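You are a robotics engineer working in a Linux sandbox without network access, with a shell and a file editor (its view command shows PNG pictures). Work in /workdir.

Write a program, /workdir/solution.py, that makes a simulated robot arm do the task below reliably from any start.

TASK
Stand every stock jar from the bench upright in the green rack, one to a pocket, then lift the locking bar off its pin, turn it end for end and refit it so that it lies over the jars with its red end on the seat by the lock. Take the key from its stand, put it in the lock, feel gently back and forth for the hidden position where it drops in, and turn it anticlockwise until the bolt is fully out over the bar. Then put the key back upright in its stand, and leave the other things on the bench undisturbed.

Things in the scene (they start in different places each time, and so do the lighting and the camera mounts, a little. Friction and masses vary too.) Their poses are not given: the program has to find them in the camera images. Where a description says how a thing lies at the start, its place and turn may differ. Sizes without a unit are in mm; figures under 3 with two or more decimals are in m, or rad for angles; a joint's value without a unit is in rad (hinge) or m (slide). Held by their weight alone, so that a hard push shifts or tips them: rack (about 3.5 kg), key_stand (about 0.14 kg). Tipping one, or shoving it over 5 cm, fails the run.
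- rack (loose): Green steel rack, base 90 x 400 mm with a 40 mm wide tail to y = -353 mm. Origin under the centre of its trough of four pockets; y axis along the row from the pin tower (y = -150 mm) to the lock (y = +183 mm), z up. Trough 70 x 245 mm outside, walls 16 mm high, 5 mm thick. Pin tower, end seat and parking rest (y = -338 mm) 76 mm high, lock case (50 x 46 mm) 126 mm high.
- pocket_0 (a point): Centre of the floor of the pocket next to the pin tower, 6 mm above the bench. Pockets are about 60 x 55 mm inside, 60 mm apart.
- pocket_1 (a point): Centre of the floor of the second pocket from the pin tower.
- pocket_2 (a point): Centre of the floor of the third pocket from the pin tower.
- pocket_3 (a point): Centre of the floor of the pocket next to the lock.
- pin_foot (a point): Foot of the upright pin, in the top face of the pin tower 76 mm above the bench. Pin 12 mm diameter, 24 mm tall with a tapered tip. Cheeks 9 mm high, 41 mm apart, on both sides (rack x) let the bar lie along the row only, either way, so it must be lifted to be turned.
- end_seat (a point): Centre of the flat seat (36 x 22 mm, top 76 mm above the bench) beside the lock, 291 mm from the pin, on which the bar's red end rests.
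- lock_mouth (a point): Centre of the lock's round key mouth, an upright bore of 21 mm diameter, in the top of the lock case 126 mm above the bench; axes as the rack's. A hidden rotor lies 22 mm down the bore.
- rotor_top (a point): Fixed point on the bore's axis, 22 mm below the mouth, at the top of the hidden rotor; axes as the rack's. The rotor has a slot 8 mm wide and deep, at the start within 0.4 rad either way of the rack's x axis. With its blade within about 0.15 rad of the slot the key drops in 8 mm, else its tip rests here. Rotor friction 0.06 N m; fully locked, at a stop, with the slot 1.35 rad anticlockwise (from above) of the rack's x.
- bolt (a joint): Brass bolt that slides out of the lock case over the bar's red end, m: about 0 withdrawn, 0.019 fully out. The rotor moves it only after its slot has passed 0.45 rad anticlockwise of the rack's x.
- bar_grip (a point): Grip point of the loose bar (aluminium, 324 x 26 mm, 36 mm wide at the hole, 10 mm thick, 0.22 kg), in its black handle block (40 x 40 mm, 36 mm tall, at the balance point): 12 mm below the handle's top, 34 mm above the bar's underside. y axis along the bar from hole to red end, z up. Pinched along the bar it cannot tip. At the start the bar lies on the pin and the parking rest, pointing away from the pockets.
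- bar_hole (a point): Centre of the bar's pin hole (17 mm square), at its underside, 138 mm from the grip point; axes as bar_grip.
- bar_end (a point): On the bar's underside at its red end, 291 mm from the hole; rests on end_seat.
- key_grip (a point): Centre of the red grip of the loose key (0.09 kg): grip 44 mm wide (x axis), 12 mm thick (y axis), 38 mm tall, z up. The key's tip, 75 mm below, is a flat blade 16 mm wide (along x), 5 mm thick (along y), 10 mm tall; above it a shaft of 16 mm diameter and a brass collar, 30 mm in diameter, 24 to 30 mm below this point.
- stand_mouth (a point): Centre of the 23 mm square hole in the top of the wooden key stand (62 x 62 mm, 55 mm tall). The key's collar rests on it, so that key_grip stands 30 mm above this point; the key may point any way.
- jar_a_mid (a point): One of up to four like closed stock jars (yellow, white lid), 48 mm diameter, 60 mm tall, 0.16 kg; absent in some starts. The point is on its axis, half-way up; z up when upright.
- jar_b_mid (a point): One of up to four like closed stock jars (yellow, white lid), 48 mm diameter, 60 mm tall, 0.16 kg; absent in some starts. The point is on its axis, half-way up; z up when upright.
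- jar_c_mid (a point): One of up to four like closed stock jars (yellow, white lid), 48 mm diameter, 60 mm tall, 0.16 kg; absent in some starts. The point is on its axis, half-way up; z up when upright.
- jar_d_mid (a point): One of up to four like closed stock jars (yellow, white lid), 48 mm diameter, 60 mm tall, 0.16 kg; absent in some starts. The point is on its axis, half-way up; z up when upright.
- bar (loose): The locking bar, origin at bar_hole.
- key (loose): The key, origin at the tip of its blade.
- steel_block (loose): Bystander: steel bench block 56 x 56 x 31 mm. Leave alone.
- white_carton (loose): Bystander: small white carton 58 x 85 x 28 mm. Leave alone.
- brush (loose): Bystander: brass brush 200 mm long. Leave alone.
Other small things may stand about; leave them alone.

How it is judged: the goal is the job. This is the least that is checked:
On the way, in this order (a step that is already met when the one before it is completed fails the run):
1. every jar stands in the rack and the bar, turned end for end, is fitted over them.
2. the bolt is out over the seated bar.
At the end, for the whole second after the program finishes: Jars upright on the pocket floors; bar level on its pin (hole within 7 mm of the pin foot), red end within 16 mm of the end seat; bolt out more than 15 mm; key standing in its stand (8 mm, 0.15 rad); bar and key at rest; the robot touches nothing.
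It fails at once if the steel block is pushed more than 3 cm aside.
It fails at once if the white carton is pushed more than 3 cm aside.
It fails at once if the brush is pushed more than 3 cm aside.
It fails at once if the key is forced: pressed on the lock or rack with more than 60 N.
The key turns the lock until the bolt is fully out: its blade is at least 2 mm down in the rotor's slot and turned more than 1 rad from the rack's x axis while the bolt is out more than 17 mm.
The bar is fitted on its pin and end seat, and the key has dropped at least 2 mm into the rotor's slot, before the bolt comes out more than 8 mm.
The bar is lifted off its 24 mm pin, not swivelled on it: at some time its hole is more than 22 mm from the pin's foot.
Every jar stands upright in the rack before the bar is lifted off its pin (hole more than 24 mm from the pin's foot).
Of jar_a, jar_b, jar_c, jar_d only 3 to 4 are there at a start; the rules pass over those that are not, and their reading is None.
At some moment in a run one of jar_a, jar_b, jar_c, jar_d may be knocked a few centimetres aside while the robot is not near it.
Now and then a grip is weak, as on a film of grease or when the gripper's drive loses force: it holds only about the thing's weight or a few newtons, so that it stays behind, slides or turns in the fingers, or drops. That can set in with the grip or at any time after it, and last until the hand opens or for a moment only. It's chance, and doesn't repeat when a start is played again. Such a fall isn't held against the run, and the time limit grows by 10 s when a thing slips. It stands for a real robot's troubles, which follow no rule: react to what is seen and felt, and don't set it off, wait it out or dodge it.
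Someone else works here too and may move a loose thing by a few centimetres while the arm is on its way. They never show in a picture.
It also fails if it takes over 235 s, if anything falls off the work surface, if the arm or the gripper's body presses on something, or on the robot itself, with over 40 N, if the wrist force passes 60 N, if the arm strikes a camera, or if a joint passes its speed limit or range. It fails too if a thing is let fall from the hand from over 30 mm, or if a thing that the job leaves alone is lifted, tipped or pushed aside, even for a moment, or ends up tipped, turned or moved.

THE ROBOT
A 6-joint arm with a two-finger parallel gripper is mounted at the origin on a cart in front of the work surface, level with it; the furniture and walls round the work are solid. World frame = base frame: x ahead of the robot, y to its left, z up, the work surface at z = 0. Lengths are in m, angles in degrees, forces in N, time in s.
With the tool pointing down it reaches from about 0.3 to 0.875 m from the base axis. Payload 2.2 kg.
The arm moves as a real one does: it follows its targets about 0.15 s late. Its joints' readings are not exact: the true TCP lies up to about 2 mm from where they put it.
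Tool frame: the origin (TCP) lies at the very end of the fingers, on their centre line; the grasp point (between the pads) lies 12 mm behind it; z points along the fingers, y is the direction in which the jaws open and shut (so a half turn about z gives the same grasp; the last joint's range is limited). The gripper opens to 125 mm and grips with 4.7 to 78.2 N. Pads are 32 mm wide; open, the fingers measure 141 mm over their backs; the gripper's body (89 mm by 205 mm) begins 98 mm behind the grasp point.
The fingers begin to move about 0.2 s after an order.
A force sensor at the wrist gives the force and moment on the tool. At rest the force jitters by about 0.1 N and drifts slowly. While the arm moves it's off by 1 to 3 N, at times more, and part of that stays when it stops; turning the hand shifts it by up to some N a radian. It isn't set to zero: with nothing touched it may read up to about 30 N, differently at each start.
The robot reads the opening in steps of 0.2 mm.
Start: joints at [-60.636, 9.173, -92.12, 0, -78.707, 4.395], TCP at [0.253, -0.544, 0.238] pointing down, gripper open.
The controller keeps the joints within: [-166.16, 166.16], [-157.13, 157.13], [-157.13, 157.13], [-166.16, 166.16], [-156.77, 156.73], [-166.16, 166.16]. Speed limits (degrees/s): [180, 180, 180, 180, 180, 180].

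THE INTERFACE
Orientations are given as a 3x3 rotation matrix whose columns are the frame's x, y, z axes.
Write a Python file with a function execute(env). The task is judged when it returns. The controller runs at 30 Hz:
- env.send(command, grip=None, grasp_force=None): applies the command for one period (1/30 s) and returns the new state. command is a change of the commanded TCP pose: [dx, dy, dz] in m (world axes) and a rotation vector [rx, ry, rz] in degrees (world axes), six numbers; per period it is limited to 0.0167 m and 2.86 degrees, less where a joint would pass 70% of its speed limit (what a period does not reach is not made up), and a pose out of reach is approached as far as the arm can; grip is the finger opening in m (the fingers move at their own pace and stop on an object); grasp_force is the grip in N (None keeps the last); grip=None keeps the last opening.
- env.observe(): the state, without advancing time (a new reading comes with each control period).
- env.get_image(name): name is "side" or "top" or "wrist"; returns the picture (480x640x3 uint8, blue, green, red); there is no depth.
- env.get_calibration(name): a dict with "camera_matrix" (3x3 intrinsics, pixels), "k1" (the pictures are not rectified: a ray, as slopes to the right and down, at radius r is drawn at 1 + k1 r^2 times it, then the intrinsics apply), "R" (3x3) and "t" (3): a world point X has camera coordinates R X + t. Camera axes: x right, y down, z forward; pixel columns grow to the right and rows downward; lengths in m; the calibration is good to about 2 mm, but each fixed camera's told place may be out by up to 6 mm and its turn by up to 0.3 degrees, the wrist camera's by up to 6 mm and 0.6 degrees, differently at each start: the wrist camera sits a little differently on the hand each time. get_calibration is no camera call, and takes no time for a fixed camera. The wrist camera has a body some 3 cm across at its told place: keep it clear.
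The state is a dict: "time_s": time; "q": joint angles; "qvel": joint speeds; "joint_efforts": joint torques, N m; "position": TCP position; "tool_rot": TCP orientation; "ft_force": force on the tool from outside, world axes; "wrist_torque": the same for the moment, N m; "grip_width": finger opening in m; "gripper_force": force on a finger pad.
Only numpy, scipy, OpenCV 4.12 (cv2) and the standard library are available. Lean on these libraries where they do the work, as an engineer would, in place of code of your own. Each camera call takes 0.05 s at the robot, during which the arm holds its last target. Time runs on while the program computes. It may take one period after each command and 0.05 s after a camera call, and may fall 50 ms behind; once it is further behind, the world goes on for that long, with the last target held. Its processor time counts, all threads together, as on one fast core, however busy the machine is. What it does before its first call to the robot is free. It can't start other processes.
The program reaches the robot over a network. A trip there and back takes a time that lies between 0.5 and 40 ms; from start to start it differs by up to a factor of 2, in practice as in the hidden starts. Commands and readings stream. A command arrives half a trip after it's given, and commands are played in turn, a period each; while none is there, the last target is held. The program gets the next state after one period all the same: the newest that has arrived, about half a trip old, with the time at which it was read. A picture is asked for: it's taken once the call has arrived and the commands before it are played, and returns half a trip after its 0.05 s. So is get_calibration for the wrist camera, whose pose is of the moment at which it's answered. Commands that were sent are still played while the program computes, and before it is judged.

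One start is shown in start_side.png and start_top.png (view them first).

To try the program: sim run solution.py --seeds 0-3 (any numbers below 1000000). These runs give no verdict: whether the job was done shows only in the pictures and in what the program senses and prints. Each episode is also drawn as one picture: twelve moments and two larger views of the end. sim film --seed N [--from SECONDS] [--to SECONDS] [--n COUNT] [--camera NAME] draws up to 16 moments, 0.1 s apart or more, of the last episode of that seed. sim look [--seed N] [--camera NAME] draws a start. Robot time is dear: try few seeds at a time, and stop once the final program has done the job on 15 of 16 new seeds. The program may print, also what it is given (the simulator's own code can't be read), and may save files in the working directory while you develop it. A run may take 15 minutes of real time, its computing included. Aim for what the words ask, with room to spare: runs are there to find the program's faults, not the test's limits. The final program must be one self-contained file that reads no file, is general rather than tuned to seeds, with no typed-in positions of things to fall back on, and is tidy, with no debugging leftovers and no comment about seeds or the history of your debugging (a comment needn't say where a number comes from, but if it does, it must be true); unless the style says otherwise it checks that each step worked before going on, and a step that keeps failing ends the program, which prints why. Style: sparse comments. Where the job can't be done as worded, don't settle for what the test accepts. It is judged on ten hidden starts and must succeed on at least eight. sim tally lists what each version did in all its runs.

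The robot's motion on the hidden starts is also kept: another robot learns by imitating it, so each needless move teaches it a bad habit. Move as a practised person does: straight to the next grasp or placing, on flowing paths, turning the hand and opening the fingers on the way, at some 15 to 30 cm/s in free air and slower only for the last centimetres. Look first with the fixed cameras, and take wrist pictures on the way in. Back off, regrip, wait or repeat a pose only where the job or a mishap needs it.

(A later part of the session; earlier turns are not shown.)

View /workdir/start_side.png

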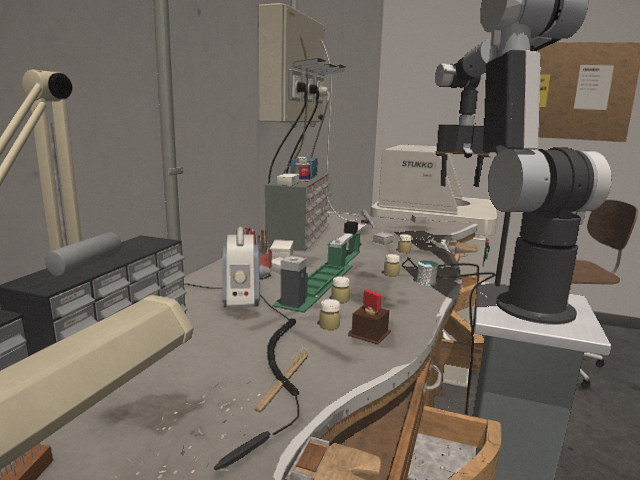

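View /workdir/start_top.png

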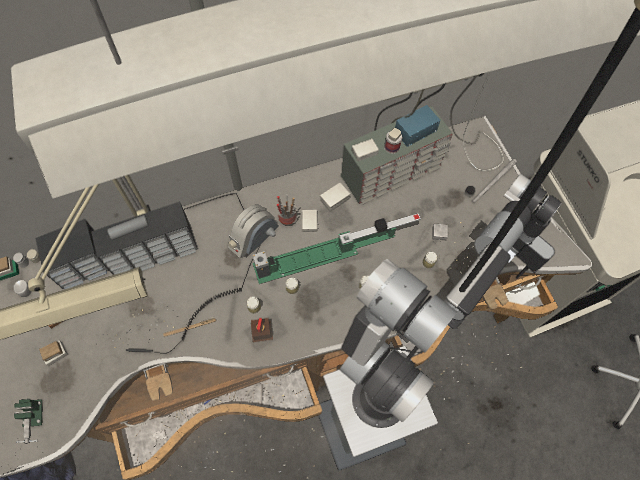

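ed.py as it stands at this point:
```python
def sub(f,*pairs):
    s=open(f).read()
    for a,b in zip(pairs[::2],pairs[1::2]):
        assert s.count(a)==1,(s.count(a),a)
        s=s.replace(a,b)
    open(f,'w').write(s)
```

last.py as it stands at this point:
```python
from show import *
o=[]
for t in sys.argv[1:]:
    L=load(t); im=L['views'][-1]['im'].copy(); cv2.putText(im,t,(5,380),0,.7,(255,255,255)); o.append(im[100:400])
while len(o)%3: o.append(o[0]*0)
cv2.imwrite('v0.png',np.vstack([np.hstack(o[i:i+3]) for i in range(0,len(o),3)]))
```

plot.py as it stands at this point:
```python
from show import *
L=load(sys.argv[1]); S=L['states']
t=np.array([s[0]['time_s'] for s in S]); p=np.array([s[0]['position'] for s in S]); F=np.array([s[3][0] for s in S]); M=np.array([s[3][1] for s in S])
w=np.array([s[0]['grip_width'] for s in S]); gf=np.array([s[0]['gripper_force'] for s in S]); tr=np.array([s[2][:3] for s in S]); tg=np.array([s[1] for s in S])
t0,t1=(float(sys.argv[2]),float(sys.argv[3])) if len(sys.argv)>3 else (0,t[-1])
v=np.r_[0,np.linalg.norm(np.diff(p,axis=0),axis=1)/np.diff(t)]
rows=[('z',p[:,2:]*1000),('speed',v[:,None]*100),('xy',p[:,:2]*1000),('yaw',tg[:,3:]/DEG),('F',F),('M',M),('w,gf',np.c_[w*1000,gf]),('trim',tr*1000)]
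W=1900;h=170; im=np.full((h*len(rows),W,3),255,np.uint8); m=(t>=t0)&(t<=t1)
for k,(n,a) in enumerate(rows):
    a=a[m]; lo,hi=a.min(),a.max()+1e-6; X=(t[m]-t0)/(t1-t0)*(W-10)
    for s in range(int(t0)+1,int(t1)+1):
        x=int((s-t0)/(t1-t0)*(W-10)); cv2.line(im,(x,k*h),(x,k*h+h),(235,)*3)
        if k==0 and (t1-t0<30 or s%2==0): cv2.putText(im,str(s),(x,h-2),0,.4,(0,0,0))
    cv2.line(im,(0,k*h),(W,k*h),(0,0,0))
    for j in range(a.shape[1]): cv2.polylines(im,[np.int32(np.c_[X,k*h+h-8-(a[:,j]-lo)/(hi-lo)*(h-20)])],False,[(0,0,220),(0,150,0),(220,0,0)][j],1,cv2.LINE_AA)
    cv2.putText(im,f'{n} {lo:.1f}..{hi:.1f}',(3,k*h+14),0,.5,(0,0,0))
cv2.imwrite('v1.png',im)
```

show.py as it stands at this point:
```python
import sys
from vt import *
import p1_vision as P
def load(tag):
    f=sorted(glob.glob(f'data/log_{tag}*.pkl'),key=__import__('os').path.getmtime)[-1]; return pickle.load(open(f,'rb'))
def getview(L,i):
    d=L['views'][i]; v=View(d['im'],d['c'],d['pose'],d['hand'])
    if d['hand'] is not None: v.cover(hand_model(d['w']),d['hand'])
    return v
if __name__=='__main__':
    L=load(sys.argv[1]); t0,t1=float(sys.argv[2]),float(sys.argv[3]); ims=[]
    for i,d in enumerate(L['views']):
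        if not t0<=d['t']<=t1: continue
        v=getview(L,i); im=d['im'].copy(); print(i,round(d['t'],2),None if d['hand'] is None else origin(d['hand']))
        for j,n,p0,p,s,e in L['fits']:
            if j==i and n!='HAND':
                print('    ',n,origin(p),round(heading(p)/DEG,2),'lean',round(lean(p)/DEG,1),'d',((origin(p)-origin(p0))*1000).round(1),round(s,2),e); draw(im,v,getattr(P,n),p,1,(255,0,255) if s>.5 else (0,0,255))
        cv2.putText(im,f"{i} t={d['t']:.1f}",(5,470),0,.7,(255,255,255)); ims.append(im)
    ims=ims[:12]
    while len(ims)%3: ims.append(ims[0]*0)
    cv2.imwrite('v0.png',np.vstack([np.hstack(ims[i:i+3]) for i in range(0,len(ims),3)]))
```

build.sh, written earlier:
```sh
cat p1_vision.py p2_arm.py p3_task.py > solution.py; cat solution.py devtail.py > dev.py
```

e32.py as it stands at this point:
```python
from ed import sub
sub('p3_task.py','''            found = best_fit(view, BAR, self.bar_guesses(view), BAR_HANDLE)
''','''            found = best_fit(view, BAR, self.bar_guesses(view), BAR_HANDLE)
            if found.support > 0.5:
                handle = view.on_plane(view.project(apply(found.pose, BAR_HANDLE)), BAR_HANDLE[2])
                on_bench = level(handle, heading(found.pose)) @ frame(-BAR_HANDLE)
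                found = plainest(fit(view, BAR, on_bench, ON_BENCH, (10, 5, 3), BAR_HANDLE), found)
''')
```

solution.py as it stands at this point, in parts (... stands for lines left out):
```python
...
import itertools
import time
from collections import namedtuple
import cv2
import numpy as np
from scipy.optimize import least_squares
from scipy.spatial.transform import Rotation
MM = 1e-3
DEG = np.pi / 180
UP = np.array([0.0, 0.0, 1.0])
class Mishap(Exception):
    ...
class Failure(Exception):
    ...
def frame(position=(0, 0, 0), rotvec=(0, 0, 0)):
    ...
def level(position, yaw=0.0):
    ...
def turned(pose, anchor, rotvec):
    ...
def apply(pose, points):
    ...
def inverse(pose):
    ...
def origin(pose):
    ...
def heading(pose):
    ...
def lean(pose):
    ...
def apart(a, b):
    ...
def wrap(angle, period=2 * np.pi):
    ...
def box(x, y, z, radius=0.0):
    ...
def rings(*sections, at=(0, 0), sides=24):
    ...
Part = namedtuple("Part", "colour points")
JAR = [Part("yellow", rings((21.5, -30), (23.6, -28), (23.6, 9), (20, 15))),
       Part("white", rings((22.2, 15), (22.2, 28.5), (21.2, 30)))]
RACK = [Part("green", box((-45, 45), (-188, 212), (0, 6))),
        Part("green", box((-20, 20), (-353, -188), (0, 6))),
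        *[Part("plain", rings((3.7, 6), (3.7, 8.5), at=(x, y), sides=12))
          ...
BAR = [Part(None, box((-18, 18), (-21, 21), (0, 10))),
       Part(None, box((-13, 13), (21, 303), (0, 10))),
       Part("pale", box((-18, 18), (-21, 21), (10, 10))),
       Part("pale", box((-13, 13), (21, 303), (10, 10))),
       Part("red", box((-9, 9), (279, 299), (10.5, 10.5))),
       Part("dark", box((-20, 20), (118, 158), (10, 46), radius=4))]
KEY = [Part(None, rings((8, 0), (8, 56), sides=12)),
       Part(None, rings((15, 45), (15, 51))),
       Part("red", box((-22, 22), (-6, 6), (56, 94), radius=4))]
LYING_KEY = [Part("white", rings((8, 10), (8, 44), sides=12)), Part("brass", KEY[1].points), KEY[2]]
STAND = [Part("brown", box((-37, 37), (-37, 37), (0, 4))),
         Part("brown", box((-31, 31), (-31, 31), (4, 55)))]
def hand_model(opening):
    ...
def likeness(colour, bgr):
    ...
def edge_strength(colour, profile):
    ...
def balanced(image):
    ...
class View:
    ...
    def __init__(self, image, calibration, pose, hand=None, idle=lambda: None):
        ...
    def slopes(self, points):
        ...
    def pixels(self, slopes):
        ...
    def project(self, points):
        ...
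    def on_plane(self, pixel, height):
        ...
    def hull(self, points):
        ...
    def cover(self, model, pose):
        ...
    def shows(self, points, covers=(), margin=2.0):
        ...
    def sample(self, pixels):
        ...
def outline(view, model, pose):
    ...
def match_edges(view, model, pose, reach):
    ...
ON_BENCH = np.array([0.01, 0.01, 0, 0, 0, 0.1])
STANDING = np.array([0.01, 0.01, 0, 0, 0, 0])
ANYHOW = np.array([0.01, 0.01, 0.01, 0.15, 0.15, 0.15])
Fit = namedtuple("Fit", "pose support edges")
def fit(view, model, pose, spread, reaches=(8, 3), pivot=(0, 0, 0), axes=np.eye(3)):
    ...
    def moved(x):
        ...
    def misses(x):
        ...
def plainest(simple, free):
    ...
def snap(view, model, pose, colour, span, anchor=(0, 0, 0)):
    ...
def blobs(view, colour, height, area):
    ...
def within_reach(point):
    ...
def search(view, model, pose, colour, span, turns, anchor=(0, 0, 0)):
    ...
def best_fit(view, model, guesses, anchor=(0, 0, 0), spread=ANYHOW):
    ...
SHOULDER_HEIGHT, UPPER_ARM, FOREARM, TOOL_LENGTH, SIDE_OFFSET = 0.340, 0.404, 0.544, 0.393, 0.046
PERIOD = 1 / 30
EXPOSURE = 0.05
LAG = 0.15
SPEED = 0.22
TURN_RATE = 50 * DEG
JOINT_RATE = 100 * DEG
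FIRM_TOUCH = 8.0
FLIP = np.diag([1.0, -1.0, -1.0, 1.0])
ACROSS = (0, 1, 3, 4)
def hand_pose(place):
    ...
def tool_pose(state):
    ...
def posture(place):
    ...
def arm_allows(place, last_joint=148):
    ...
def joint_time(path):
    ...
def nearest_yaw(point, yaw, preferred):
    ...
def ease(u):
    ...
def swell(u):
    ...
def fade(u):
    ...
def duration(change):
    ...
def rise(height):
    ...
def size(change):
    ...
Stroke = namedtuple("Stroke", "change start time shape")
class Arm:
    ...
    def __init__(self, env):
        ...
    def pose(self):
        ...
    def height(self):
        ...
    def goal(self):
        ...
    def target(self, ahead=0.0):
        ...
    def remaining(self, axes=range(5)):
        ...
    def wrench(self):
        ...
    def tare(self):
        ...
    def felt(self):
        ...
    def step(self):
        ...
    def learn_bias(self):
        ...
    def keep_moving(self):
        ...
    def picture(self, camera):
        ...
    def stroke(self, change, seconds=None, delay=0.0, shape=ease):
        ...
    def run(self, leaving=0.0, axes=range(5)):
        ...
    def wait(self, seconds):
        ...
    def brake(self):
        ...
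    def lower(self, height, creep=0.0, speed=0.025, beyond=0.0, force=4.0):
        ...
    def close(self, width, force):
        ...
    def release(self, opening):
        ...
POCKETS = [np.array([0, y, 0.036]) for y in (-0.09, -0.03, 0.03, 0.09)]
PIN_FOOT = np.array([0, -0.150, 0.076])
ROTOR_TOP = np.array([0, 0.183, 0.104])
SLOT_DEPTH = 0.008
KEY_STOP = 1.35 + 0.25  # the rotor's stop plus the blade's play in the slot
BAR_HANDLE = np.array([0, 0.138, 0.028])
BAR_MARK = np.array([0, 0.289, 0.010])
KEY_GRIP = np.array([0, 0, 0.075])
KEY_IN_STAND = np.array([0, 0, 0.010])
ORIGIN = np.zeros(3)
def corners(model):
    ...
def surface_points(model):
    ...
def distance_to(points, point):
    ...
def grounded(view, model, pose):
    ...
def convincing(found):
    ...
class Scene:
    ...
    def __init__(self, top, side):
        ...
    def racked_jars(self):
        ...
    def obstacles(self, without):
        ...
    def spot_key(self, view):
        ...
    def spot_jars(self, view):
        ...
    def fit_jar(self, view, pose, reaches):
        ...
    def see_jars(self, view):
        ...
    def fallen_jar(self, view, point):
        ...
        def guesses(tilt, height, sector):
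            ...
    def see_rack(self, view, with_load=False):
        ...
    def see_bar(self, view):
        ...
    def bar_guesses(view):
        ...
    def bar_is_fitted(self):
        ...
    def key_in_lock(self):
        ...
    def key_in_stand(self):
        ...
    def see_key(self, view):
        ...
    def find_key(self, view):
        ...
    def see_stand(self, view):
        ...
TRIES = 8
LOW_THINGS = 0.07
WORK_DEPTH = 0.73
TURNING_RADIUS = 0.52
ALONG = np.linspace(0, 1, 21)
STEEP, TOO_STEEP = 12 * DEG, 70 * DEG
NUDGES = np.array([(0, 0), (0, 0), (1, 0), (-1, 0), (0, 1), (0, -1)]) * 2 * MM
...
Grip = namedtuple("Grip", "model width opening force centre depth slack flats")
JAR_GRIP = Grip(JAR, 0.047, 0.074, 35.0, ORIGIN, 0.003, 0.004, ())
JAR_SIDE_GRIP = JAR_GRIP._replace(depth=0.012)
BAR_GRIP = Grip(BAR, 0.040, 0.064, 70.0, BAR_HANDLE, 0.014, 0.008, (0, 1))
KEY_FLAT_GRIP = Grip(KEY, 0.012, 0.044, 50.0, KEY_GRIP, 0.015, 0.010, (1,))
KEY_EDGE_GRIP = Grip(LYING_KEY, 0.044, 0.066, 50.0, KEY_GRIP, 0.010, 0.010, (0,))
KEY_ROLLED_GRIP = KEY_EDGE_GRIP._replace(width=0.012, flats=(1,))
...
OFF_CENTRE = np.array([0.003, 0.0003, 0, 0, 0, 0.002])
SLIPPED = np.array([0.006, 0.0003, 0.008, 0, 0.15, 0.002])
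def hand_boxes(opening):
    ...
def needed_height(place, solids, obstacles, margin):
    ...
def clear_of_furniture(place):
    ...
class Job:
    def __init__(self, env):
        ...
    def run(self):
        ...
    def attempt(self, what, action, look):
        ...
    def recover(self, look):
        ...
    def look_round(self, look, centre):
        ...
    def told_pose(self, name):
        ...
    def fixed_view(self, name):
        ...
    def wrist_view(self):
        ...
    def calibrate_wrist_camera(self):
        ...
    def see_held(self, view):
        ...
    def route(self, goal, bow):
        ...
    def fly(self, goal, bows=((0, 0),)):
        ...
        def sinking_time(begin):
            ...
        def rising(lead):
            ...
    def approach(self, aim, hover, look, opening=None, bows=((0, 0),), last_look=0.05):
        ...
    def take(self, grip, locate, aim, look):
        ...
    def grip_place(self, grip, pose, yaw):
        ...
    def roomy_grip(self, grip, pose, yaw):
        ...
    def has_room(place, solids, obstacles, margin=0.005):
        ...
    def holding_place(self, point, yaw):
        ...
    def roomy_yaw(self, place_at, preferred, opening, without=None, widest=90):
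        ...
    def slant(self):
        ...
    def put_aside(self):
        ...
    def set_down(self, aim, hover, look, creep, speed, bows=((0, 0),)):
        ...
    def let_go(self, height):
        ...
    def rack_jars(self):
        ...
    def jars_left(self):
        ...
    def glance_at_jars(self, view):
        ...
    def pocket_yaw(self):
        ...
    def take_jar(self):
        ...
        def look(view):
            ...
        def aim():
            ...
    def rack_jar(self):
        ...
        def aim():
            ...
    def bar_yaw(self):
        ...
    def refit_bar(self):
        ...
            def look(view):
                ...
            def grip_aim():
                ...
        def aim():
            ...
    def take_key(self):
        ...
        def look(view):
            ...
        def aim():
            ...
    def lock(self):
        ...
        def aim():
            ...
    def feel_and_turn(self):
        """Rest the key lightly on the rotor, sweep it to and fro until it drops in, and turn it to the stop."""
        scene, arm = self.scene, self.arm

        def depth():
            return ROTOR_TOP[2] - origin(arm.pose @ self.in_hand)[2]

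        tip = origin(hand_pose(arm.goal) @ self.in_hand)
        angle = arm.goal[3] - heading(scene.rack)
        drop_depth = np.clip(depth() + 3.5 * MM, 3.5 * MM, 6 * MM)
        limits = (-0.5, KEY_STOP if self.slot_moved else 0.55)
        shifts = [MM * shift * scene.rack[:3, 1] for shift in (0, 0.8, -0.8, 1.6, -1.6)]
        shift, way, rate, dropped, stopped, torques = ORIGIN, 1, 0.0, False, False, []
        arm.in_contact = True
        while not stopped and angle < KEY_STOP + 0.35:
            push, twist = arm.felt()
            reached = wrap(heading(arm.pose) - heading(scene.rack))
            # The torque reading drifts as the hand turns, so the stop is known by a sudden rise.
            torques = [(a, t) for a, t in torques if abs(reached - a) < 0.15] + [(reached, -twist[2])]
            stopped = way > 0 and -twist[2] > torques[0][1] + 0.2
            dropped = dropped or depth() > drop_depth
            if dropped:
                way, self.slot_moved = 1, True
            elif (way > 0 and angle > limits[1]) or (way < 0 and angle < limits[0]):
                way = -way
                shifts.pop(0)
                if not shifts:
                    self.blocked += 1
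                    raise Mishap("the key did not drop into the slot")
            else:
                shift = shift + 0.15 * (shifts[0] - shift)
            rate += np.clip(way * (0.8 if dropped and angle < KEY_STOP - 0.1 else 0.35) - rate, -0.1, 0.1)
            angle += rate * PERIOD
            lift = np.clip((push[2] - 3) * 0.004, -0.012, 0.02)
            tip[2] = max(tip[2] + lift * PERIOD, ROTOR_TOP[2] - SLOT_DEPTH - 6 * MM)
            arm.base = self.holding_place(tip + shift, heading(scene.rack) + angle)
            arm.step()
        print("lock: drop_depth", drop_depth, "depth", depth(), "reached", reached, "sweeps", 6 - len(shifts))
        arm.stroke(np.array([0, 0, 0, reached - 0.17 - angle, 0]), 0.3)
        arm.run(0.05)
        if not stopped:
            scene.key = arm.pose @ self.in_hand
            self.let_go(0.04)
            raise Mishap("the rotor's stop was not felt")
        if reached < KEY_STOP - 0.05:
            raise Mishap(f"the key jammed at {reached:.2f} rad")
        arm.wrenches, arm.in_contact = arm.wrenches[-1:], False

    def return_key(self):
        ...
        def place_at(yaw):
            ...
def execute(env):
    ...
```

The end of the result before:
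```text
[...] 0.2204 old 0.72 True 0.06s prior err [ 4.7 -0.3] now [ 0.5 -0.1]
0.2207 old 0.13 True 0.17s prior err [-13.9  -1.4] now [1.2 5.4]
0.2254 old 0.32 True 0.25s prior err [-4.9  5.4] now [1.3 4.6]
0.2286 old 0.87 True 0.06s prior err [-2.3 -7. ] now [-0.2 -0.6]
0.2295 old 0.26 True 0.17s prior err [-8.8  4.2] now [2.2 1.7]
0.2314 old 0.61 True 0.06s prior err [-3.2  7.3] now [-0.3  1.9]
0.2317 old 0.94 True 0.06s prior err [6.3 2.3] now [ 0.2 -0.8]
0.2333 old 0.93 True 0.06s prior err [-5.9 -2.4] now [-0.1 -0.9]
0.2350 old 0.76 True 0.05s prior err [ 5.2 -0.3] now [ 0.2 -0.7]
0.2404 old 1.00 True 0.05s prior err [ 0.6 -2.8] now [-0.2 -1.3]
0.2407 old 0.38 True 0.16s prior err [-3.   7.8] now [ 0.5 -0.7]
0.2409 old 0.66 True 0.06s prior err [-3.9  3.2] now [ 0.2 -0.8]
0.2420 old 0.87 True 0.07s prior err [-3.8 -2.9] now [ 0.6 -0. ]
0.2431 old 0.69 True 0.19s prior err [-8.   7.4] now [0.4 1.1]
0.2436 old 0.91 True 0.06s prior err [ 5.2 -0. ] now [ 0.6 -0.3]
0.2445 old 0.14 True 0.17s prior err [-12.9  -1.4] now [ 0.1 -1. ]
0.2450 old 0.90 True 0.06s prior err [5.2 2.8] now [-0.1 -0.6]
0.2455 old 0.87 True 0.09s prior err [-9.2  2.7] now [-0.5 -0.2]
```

```bash
cd /workdir && python3 - <<'E'
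from ed import sub
sub('p3_task.py','''        print("lock: drop_depth", drop_depth, "depth", depth(), "reached", reached, "sweeps", 6 - len(shifts))
''','')
E
sh build.sh; awk 'length>120{print FILENAME": "FNR": "length": "$0}' p?_*.py; python3 - <<'E'
import ast,re,collections
src=open('/workdir/solution.py').read(); t=ast.parse(src)
names=collections.Counter(re.findall(r'[A-Za-z_]\w*',src))
for n in ast.walk(t):
    if isinstance(n,(ast.FunctionDef,ast.ClassDef)) and names[n.name]<2: print('unused',n.name)
    if isinstance(n,ast.Name) and isinstance(n.ctx,ast.Store) and names[n.id]<2: print('unused',n.id)
    if isinstance(n,ast.Attribute) and isinstance(n.ctx,ast.Store) and names[n.attr]<2: print('unused',n.attr)
E
grep -n '#' solution.py | grep -v -- '----'; sim run dev.py --seeds 29,32,33 2>&1 | tail -40
```

```text
p3_task.py: 185: 122:         """Poses of the bar, swung about each red patch, that lay its strip on pale pixels and its handle on dark ones."""
p3_task.py: 731: 124:             return self.holding_place(apply(scene.rack, PIN_FOOT), wrap(heading(scene.rack) - heading(FLIP @ self.in_hand)))
unused execute
90:# A model is a list of convex parts, each of which may hide the ones before it.
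156:        # In shadow a white lid can be darker than the lit bench behind it.
184:        self.still = True  # only a picture without motion blur is trusted for a wide search
272:# Expected errors (x, y, z in m and turns about them in rad) of a pose that is to be refined.
627:KEY_STOP = 1.35 + 0.25  # the rotor's stop plus the blade's play in the slot
778:            # The long edges fit anywhere along the row, so a new place must explain much more of the picture.
885:# centre: the model point that is gripped; depth: how far the fingertips go past it;
886:# slack: how early the thing may touch down and still count as home; flats: the model axes that may face the pads
895:# In the hand a thing is only a little off centre, unless it has slid along the pads or turned between them.
1135:            # The pads turn a flat-sided thing square to themselves.
1309:        # A jar from beyond either end is taken round the bar or the lock rather than high over it.
1351:        # The bar is swung round at a moderate reach, clear of whatever stands at the back of the bench.
1372:                # It leans in the bore, and the pads will straighten it.
1429:            # The torque reading drifts as the hand turns, so the stop is known by a sudden rise.
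seed 29: ran (45.17 s, 0.36 s of it while the program computed)
  peaks (forces smoothed over 0.04 s; joint_speed as a share of its limit): {'wrist_N': 5.37, 'joint_speed': 0.42}; upsets: ['jar_b knocked at 19.7 s']
  printed:
    [9.1] racking a jar: it slipped from the fingers
    [41.8] done: jars racked, bar fitted, lock turned to its stop, key back in its stand
    jars {0: array([ 0.4, -0.1]), 2: array([ 1. , -0.2]), 3: array([0.8, 0.3])} bar [ 0.7 -0.3 -0. ] key [ 0.8  0.2 10. ]
    log 0.2295_0.5855
seed 32: ran (52.75 s, 0.3 s of it while the program computed)
  peaks (forces smoothed over 0.04 s; joint_speed as a share of its limit): {'wrist_N': 6.57, 'joint_speed': 0.49}; upsets: ['jar_d knocked at 19.9 s']
  printed:
    [48.9] done: jars racked, bar fitted, lock turned to its stop, key back in its stand
    jars {0: array([ 0.2, -0.1]), 1: array([0.4, 0.3]), 3: array([0.5, 0.2]), 2: array([0.5, 0.2])} bar [ 0.5 -0.1  0. ] key [ 0.1  0.3 10. ]
    log 0.2429_0.5934
seed 33: ran (48.71 s, 0.36 s of it while the program computed)
  peaks (forces smoothed over 0.04 s; joint_speed as a share of its limit): {'wrist_N': 7.54, 'joint_speed': 0.47}; upsets: ['jar_a was moved 18 mm at 1.7 s']
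  printed:
    [45.7] done: jars racked, bar fitted, lock turned to its stop, key back in its stand
    jars {0: array([0.4, 0.1]), 1: array([0.8, 0.2]), 2: array([0.6, 0.5]), 3: array([0.7, 0.2])} bar [ 0.6 -0.3  0. ] key [ 0.4 -0.3 10. ]
    log 0.2260_0.5642
seed 29 drawn, picture: /workdir/pics/film_59_29.png
seed 32 drawn, picture: /workdir/pics/film_59_32.png
seed 33 drawn, picture: /workdir/pics/film_59_33.png
3 run
```

```bash
cd /workdir && python3 - <<'E'
from ed import sub
sub('p3_task.py','''"""Poses of the bar, swung about each red patch, that lay its strip on pale pixels and its handle on dark ones."""''',
'''"""Poses of the bar, swung about each red patch, that put its strip on pale and its handle on dark pixels."""''',
'''            return self.holding_place(apply(scene.rack, PIN_FOOT), wrap(heading(scene.rack) - heading(FLIP @ self.in_hand)))
''','''            hand_yaw = wrap(heading(scene.rack) - heading(FLIP @ self.in_hand))
            return self.holding_place(apply(scene.rack, PIN_FOOT), hand_yaw)
''')
E
sh build.sh; python3 last.py 0.2295 0.2429 0.2260; python3 plot.py 0.2429 0 50; sim run solution.py --seeds 100-103 2>&1 | tail -30
```

View /workdir/v0.png

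View /workdir/v1.png

```text
seed 100: ran (45.09 s, 0.31 s of it while the program computed)
  peaks (forces smoothed over 0.04 s; joint_speed as a share of its limit): {'wrist_N': 5.62, 'joint_speed': 0.39}; upsets: ['jar_d knocked at 12.9 s']
  printed:
    done: jars racked, bar fitted, lock turned to its stop, key back in its stand
seed 101: ran (40.95 s, 0.26 s of it while the program computed)
  peaks (forces smoothed over 0.04 s; joint_speed as a share of its limit): {'wrist_N': 7.28, 'joint_speed': 0.51}; upsets: ['jar_a knocked at 25.5 s']
  printed:
    done: jars racked, bar fitted, lock turned to its stop, key back in its stand
seed 102: ran (44.84 s, 0.26 s of it while the program computed)
  peaks (forces smoothed over 0.04 s; joint_speed as a share of its limit): {'wrist_N': 5.83, 'joint_speed': 0.47}; upsets: ['jar_a was moved 26 mm at 1.6 s', 'jar_b knocked at 15.7 s']
  printed:
    racking a jar: it slipped from the fingers
    done: jars racked, bar fitted, lock turned to its stop, key back in its stand
seed 103: ran (42.87 s, 0.24 s of it while the program computed)
  peaks (forces smoothed over 0.04 s; joint_speed as a share of its limit): {'wrist_N': 6.67, 'joint_speed': 0.43}; upsets: ['jar_a was moved 18 mm at 5.1 s', 'jar_c knocked at 19.6 s']
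  printed:
    done: jars racked, bar fitted, lock turned to its stop, key back in its stand
seed 100 drawn, picture: /workdir/pics/film_63_100.png
seed 101 drawn, picture: /workdir/pics/film_63_101.png
seed 102 drawn, picture: /workdir/pics/film_63_102.png
seed 103 drawn, picture: /workdir/pics/film_63_103.png
4 run
```

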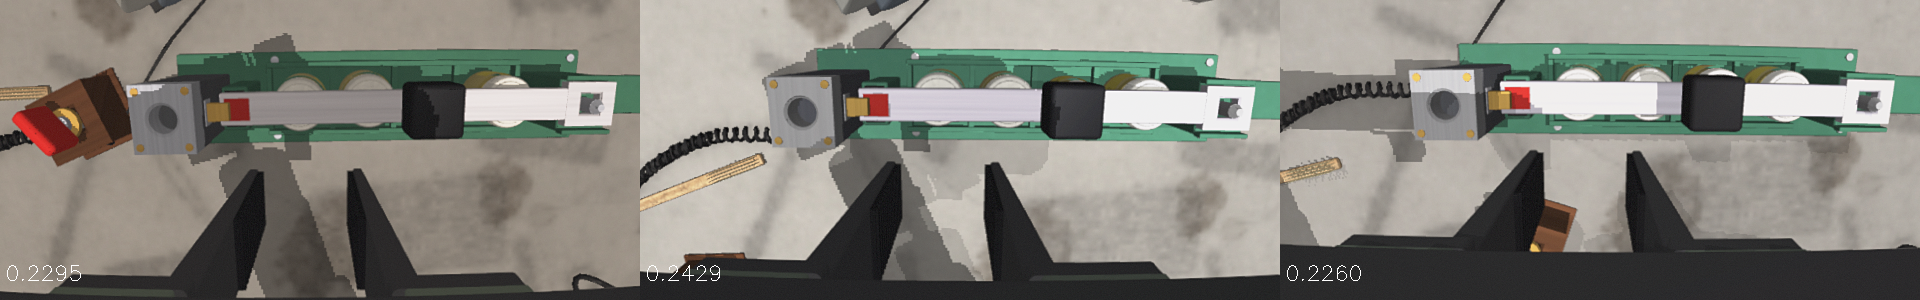

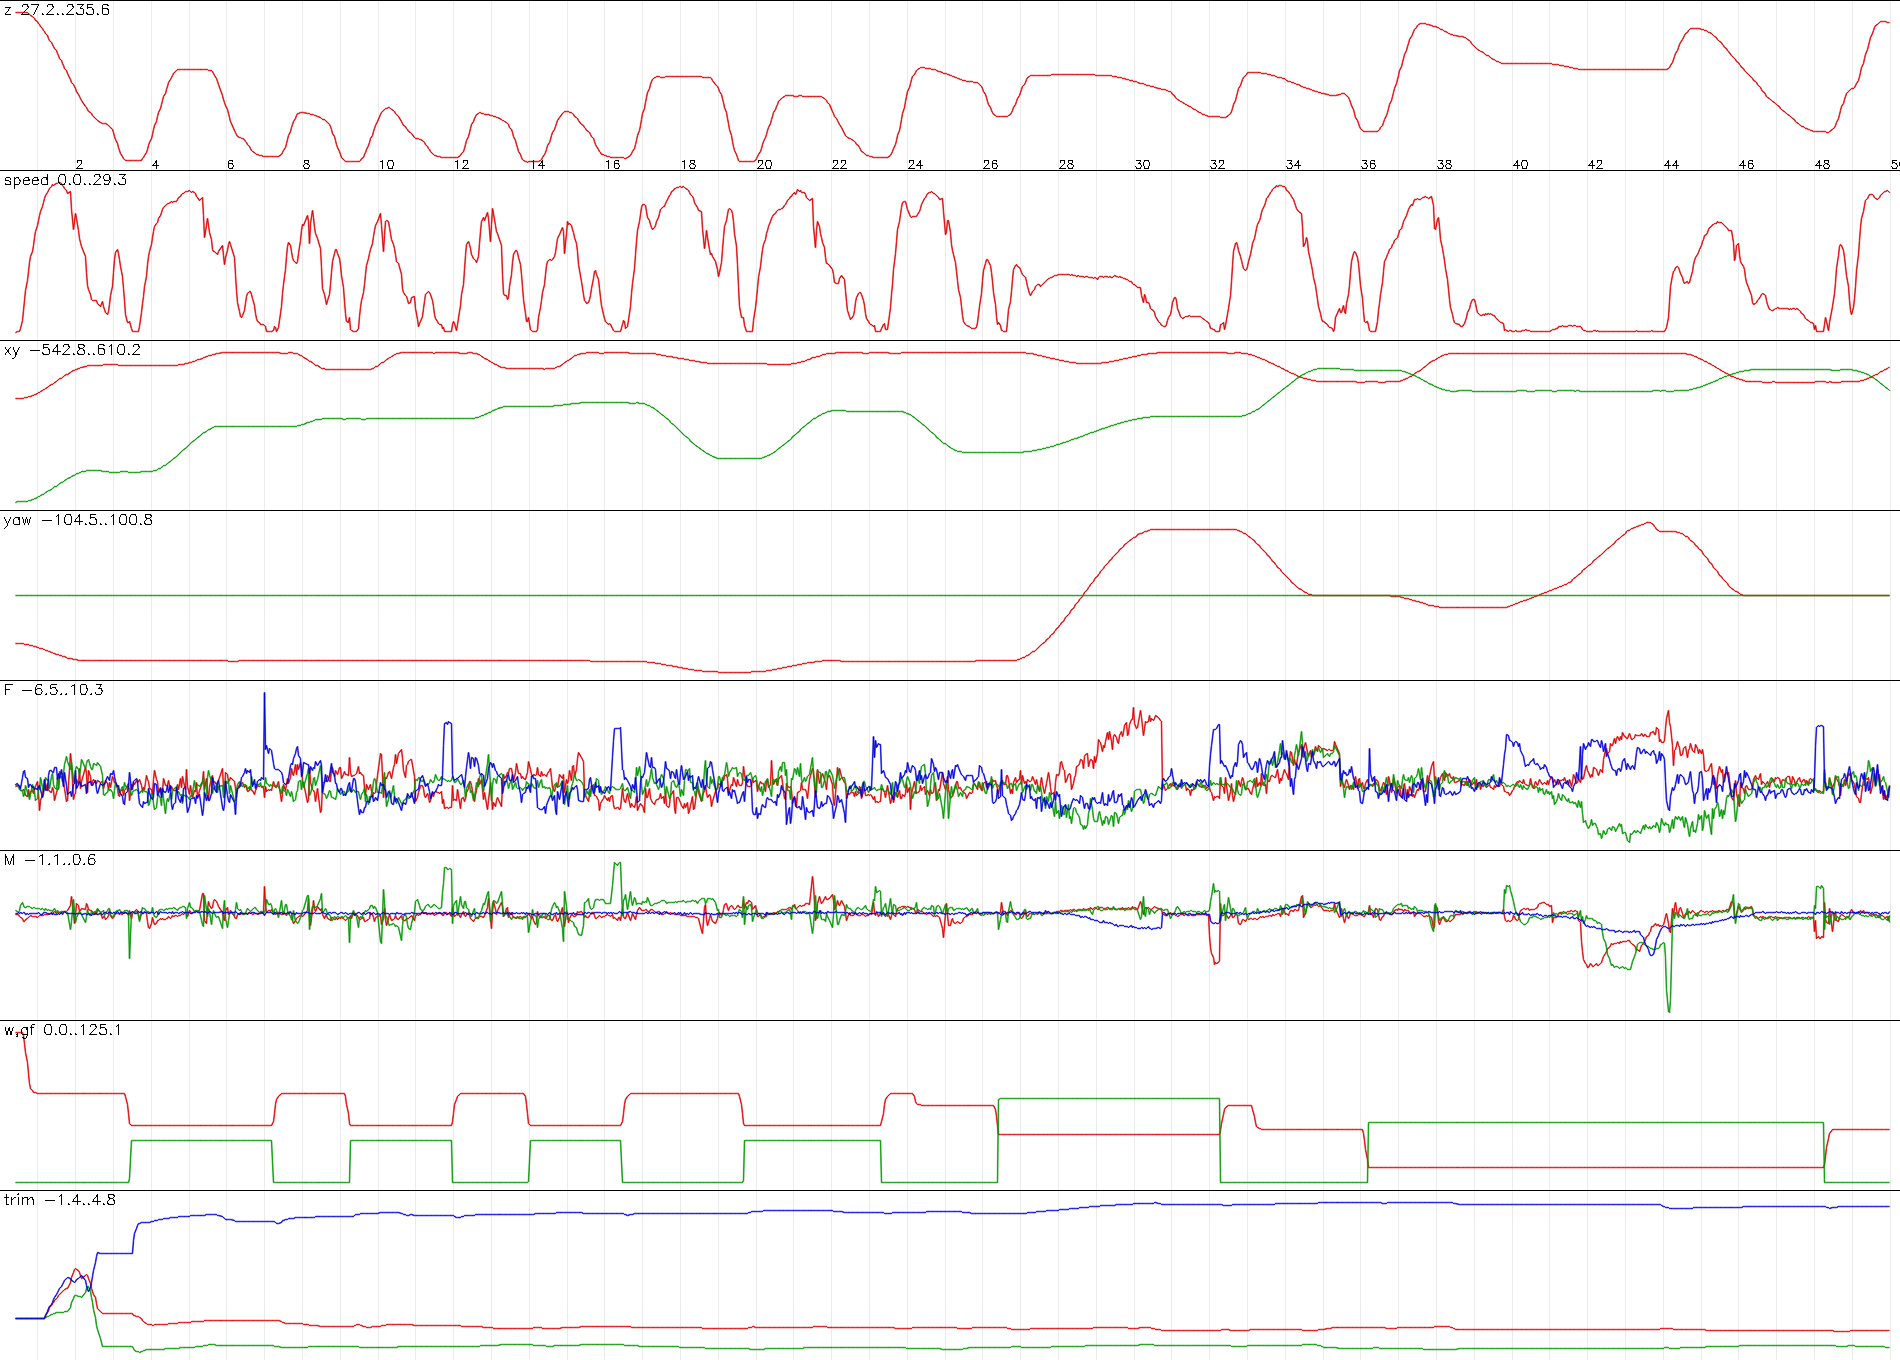

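```bash
cd /workdir && sim run solution.py --seeds 104-109 2>&1 | tail -50
```

```text
seed 104: ran (46.99 s, 0.25 s of it while the program computed)
  peaks (forces smoothed over 0.04 s; joint_speed as a share of its limit): {'wrist_N': 6.35, 'joint_speed': 0.49}; upsets: ['jar_a knocked at 24.3 s']
  printed:
    done: jars racked, bar fitted, lock turned to its stop, key back in its stand
seed 105: ran (40.93 s, 0.23 s of it while the program computed)
  peaks (forces smoothed over 0.04 s; joint_speed as a share of its limit): {'wrist_N': 7.62, 'joint_speed': 0.5}; upsets: ['jar_a was moved 29 mm at 4.2 s', 'jar_b knocked at 25.6 s']
  printed:
    done: jars racked, bar fitted, lock turned to its stop, key back in its stand
seed 106: ran (17.96 s, 0.27 s of it while the program computed)
  peaks (forces smoothed over 0.04 s; joint_speed as a share of its limit): {'wrist_N': 19.39, 'joint_speed': 0.24}
  printed:
    racking a jar: it met something on the way down
    racking a jar: it met something on the way down
    racking a jar: it met something on the way down
    racking a jar: it met something on the way down
    racking a jar: it met something on the way down
    racking a jar: it met something on the way down
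    racking a jar: it met something on the way down
    racking a jar: it met something on the way down
    stopped: racking a jar failed 8 times; in the end, it met something on the way down
seed 107: ran (46.27 s, 0.23 s of it while the program computed)
  peaks (forces smoothed over 0.04 s; joint_speed as a share of its limit): {'wrist_N': 8.13, 'joint_speed': 0.52}; upsets: ['jar_b knocked at 42.9 s']
  printed:
    done: jars racked, bar fitted, lock turned to its stop, key back in its stand
seed 108: ran (47.68 s, 0.23 s of it while the program computed)
  peaks (forces smoothed over 0.04 s; joint_speed as a share of its limit): {'wrist_N': 8.24, 'joint_speed': 0.51}; upsets: ['jar_a was moved 27 mm at 1.5 s', 'jar_b knocked at 45.1 s']
  printed:
    done: jars racked, bar fitted, lock turned to its stop, key back in its stand
seed 109: ran (43.13 s, 0.24 s of it while the program computed)
  peaks (forces smoothed over 0.04 s; joint_speed as a share of its limit): {'wrist_N': 7.4, 'joint_speed': 0.47}
  printed:
    racking a jar: it slipped from the fingers
    done: jars racked, bar fitted, lock turned to its stop, key back in its stand
seed 104 drawn, picture: /workdir/pics/film_69_104.png
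seed 105 drawn, picture: /workdir/pics/film_69_105.png
seed 106 drawn, picture: /workdir/pics/film_69_106.png
seed 107 drawn, picture: /workdir/pics/film_69_107.png
seed 108 drawn, picture: /workdir/pics/film_69_108.png
seed 109 drawn, picture: /workdir/pics/film_69_109.png
6 run
```

```bash
cd /workdir && sim film --seed 106 --from 2.5 --to 10 --n 16 --camera wrist; echo '{"kind":"KEY_FLAT_GRIP","nth":[9],"delay":[0.65,1.3],"steps":"j","salt":2,"cap":11}' > drop.json && sim run drop.py --seeds 106 2>&1 | grep -v '^      \|^        ' | tail -20
```

```text
picture: /workdir/pics/part_5_106.png
seed 106: ran (12.31 s, 0.22 s of it while the program computed)
  peaks (forces smoothed over 0.04 s; joint_speed as a share of its limit): {'wrist_N': 6.8, 'joint_speed': 0.24}
  printed:
    drop KEY_FLAT_GRIP 9 0.67
    Traceback (most recent call last):
    KeyboardInterrupt
    
    log 0.1930_0.5831
seed 106 drawn, picture: /workdir/pics/film_70_106.png
1 run
```

View /workdir/pics/part_5_106.png

View /workdir/pics/film_69_106.png

```bash
cd /workdir && python3 show.py 0.1930 0.5 8 | cut -c1-130
```

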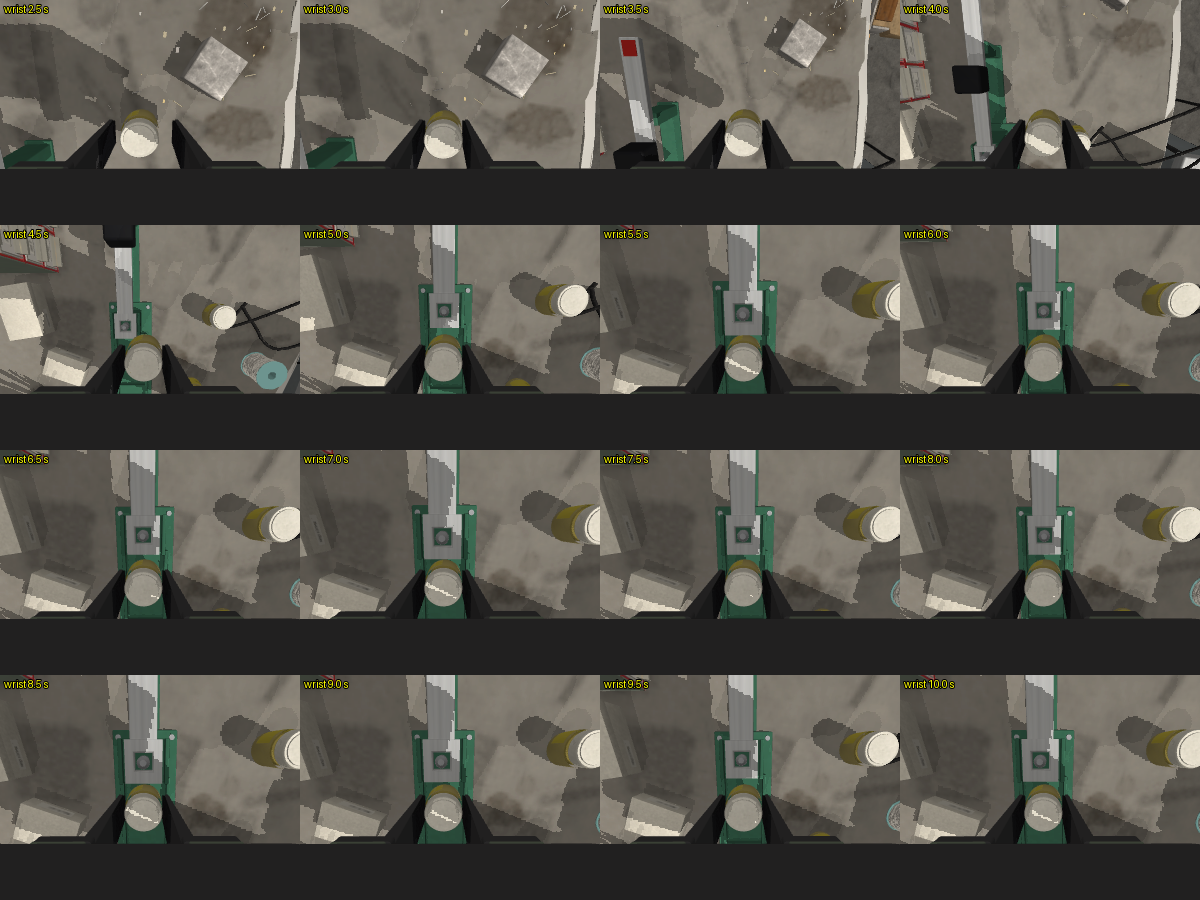

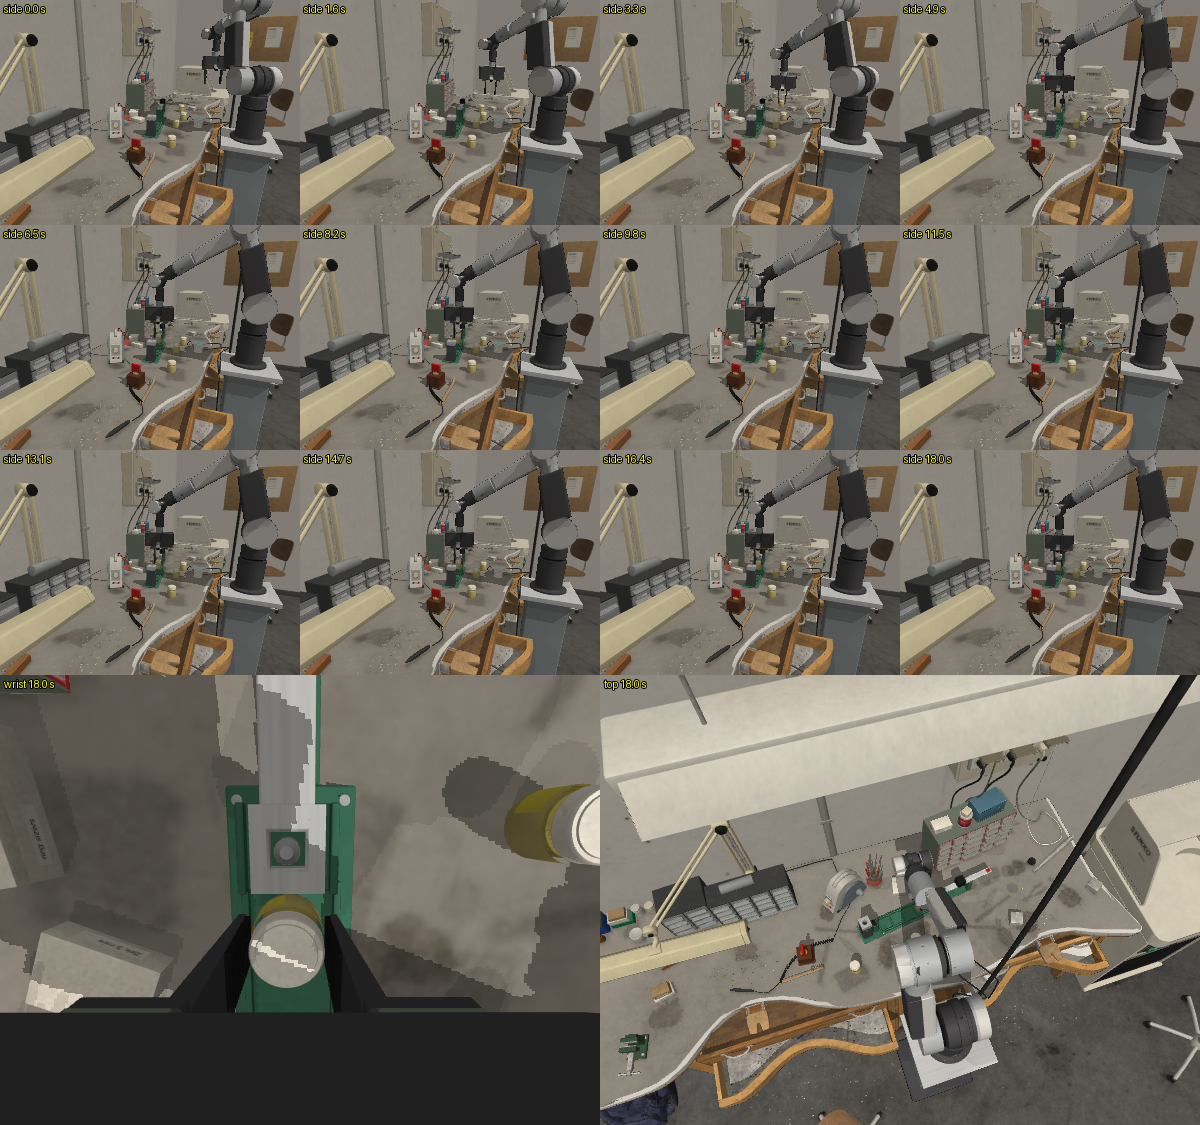

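```text
3 1.43 [ 0.3855 -0.4512  0.1735]
     JAR [ 0.475 -0.387  0.03 ] 0.0 lean 0.0 d [5.8 2.7 0. ] 0.74 39
     JAR [ 0.4315 -0.0112  0.03  ] 0.0 lean 0.0 d [0. 0. 0.] 0.0 0
     JAR [0.3938 0.2758 0.03  ] 0.0 lean 0.0 d [0. 0. 0.] 0.0 0
     JAR [ 0.4239 -0.1877  0.03  ] 0.0 lean 0.0 d [0. 0. 0.] 0.0 0
4 1.81 [ 0.4521 -0.403   0.1267]
     JAR [ 0.4747 -0.3871  0.03  ] 0.0 lean 0.0 d [-0.4 -0.2  0. ] 0.79 79
     JAR [ 0.4315 -0.0112  0.03  ] 0.0 lean 0.0 d [0. 0. 0.] 0.0 0
     JAR [0.3938 0.2758 0.03  ] 0.0 lean 0.0 d [0. 0. 0.] 0.0 0
     JAR [ 0.4239 -0.1877  0.03  ] 0.0 lean 0.0 d [0. 0. 0.] 0.0 0
5 4.22 [ 0.5143 -0.1848  0.1573]
     JAR [ 0.5141 -0.1827  0.1558] 0.04 lean 0.2 d [ 0.1 -0.3  0. ] 0.76 65
     JAR [ 0.514  -0.1828  0.1563] 0.04 lean 0.3 d [ 0.1 -0.4  0.5] 0.75 64
     RACK [0.5727 0.0066 0.    ] 8.19 lean 0.0 d [6.6 4.2 0. ] 0.88 188
6 4.75 [ 0.5792 -0.0915  0.1353]
     JAR [ 0.5788 -0.0893  0.1338] 0.13 lean 0.2 d [-0.1 -0.  -0. ] 0.84 67
     JAR [ 0.5789 -0.0895  0.1345] 0.13 lean 0.4 d [-0.1 -0.2  0.7] 0.84 67
     RACK [0.5719 0.0074 0.    ] 8.1 lean 0.0 d [-0.8  0.8  0. ] 0.95 190
7 6.07 [ 0.5847 -0.0841  0.0366]
     JAR [ 0.4315 -0.0112  0.03  ] 0.0 lean 0.0 d [0. 0. 0.] 0.0 0
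     JAR [0.3938 0.2758 0.03  ] 0.0 lean 0.0 d [0. 0. 0.] 0.0 0
     JAR [ 0.4198 -0.1777  0.03  ] 0.0 lean 0.0 d [-4.1 10.   0. ] 0.84 42
     JAR [ 0.5849 -0.0821  0.036 ] 0.0 lean 0.0 d [ 0.3 -0.4  0. ] 0.8 73
8 6.82 [ 0.5289 -0.0571  0.0949]
     JAR [ 0.4204 -0.1778  0.03  ] 0.0 lean 0.0 d [ 0.7 -0.1  0. ] 0.87 83
     JAR [ 0.4347 -0.0055  0.03  ] 0.0 lean 0.0 d [3.3 5.6 0. ] 0.0 9
     JAR [0.3938 0.2758 0.03  ] 0.0 lean 0.0 d [0. 0. 0.] 0.0 0
     JAR [ 0.4346 -0.0054  0.03  ] 0.0 lean 0.0 d [ 6.7 -2.7  0. ] 0.0 8
9 7.17 [ 0.4598 -0.0239  0.0885]
     JAR [ 0.4202 -0.1781  0.03  ] 0.0 lean 0.0 d [-0.3 -0.3  0. ] 0.83 58
     JAR [ 0.4366 -0.0074  0.03  ] 0.0 lean 0.0 d [5.1 3.8 0. ] 0.88 76
     JAR [0.3938 0.2758 0.03  ] 0.0 lean 0.0 d [0. 0. 0.] 0.0 0
10 7.38 [ 0.4366 -0.0125  0.0835]
     JAR [ 0.4201 -0.1783  0.03  ] 0.0 lean 0.0 d [-0.1 -0.2  0. ] 0.83 43
     JAR [ 0.4367 -0.0076  0.03  ] 0.0 lean 0.0 d [ 0.1 -0.2  0. ] 0.9 84
     JAR [0.3938 0.2758 0.03  ] 0.0 lean 0.0 d [0. 0. 0.] 0.0 0
```

```bash
cd /workdir && cat > t13.py <<'E'
from show import *
import solution as S
L=load('0.1930'); d=L['views'][6]
im=cv2.resize(cv2.imread('pics/film_69_106.png')[675:1125,:600],(640,480),interpolation=cv2.INTER_CUBIC)
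p0=[f for f in L['fits'] if f[0]==6 and f[1]=='JAR'][0][3]
v=S.View(im,d['c'],d['pose'],d['hand']); v.cover(S.hand_model(d['w']),d['hand']); ax=d['hand'][:3,:3]
print('normal',origin(inverse(d['hand'])@p0)*1e3)
def rep(n,f): h=inverse(d['hand'])@f.pose; print(n,(origin(h)*1e3).round(1),round(np.degrees(np.arctan2(h[0,2],-h[2,2])),1),round(f.support,2),f.edges)
rep('off',S.fit(v,S.JAR,p0,S.OFF_CENTRE,(6,3),S.ORIGIN,ax))
rep('slip',S.fit(v,S.JAR,p0,S.SLIPPED,(12,6,3),S.ORIGIN,ax))
best=None
for sl in (0,.008,.016,.022):
  for t in (0,-.15,.15):
    f=S.fit(v,S.JAR,frame(sl*ax[:,2])@turned(p0,S.ORIGIN,t*ax[:,1]),S.SLIPPED,(8,4,3),S.ORIGIN,ax); rep((sl,t),f)
    if best is None or f.edges>best.edges: best=f
a=im.copy(); draw(a,v,JAR,best.pose,1,(255,0,255)); b=d['im'].copy(); draw(b,v,JAR,p0,1,(255,0,255))
cv2.imwrite('v0.png',cv2.resize(np.hstack([x[200:400,210:410] for x in (a,im,b)]),None,fx=3,fy=3))
E
python3 t13.py
```

View /workdir/v0.png

```text
normal [-2.2008  0.0442  1.4911]
off [-2.4  0.2  1.5] 0.1 0.35 29
slip [  7.    3.1 -21.9] 3.1 0.45 36
(0, 0) [  7.1   3.2 -22. ] 3.2 0.55 38
(0, -0.15) [-4.8  0.  30.5] 0.1 0.88 83
(0, 0.15) [ 1.4  1.8 -8.8] -2.9 0.42 42
(0.008, 0) [-4.8 -0.  30.8] 0.0 0.88 84
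(0.008, -0.15) [-4.8 -0.  30.7] 0.0 0.88 84
(0.008, 0.15) [ 1.5  1.8 -8.8] -2.8 0.42 40
(0.016, 0) [-4.8 -0.  30.8] 0.0 0.88 84
(0.016, -0.15) [-4.8 -0.  30.8] 0.0 0.88 84
(0.016, 0.15) [-4.8 -0.  30.8] -0.0 0.88 84
(0.022, 0) [-4.8 -0.  30.8] 0.0 0.88 84
(0.022, -0.15) [-4.8 -0.  30.7] 0.0 0.88 84
(0.022, 0.15) [-4.8 -0.  30.8] -0.0 0.88 84
```

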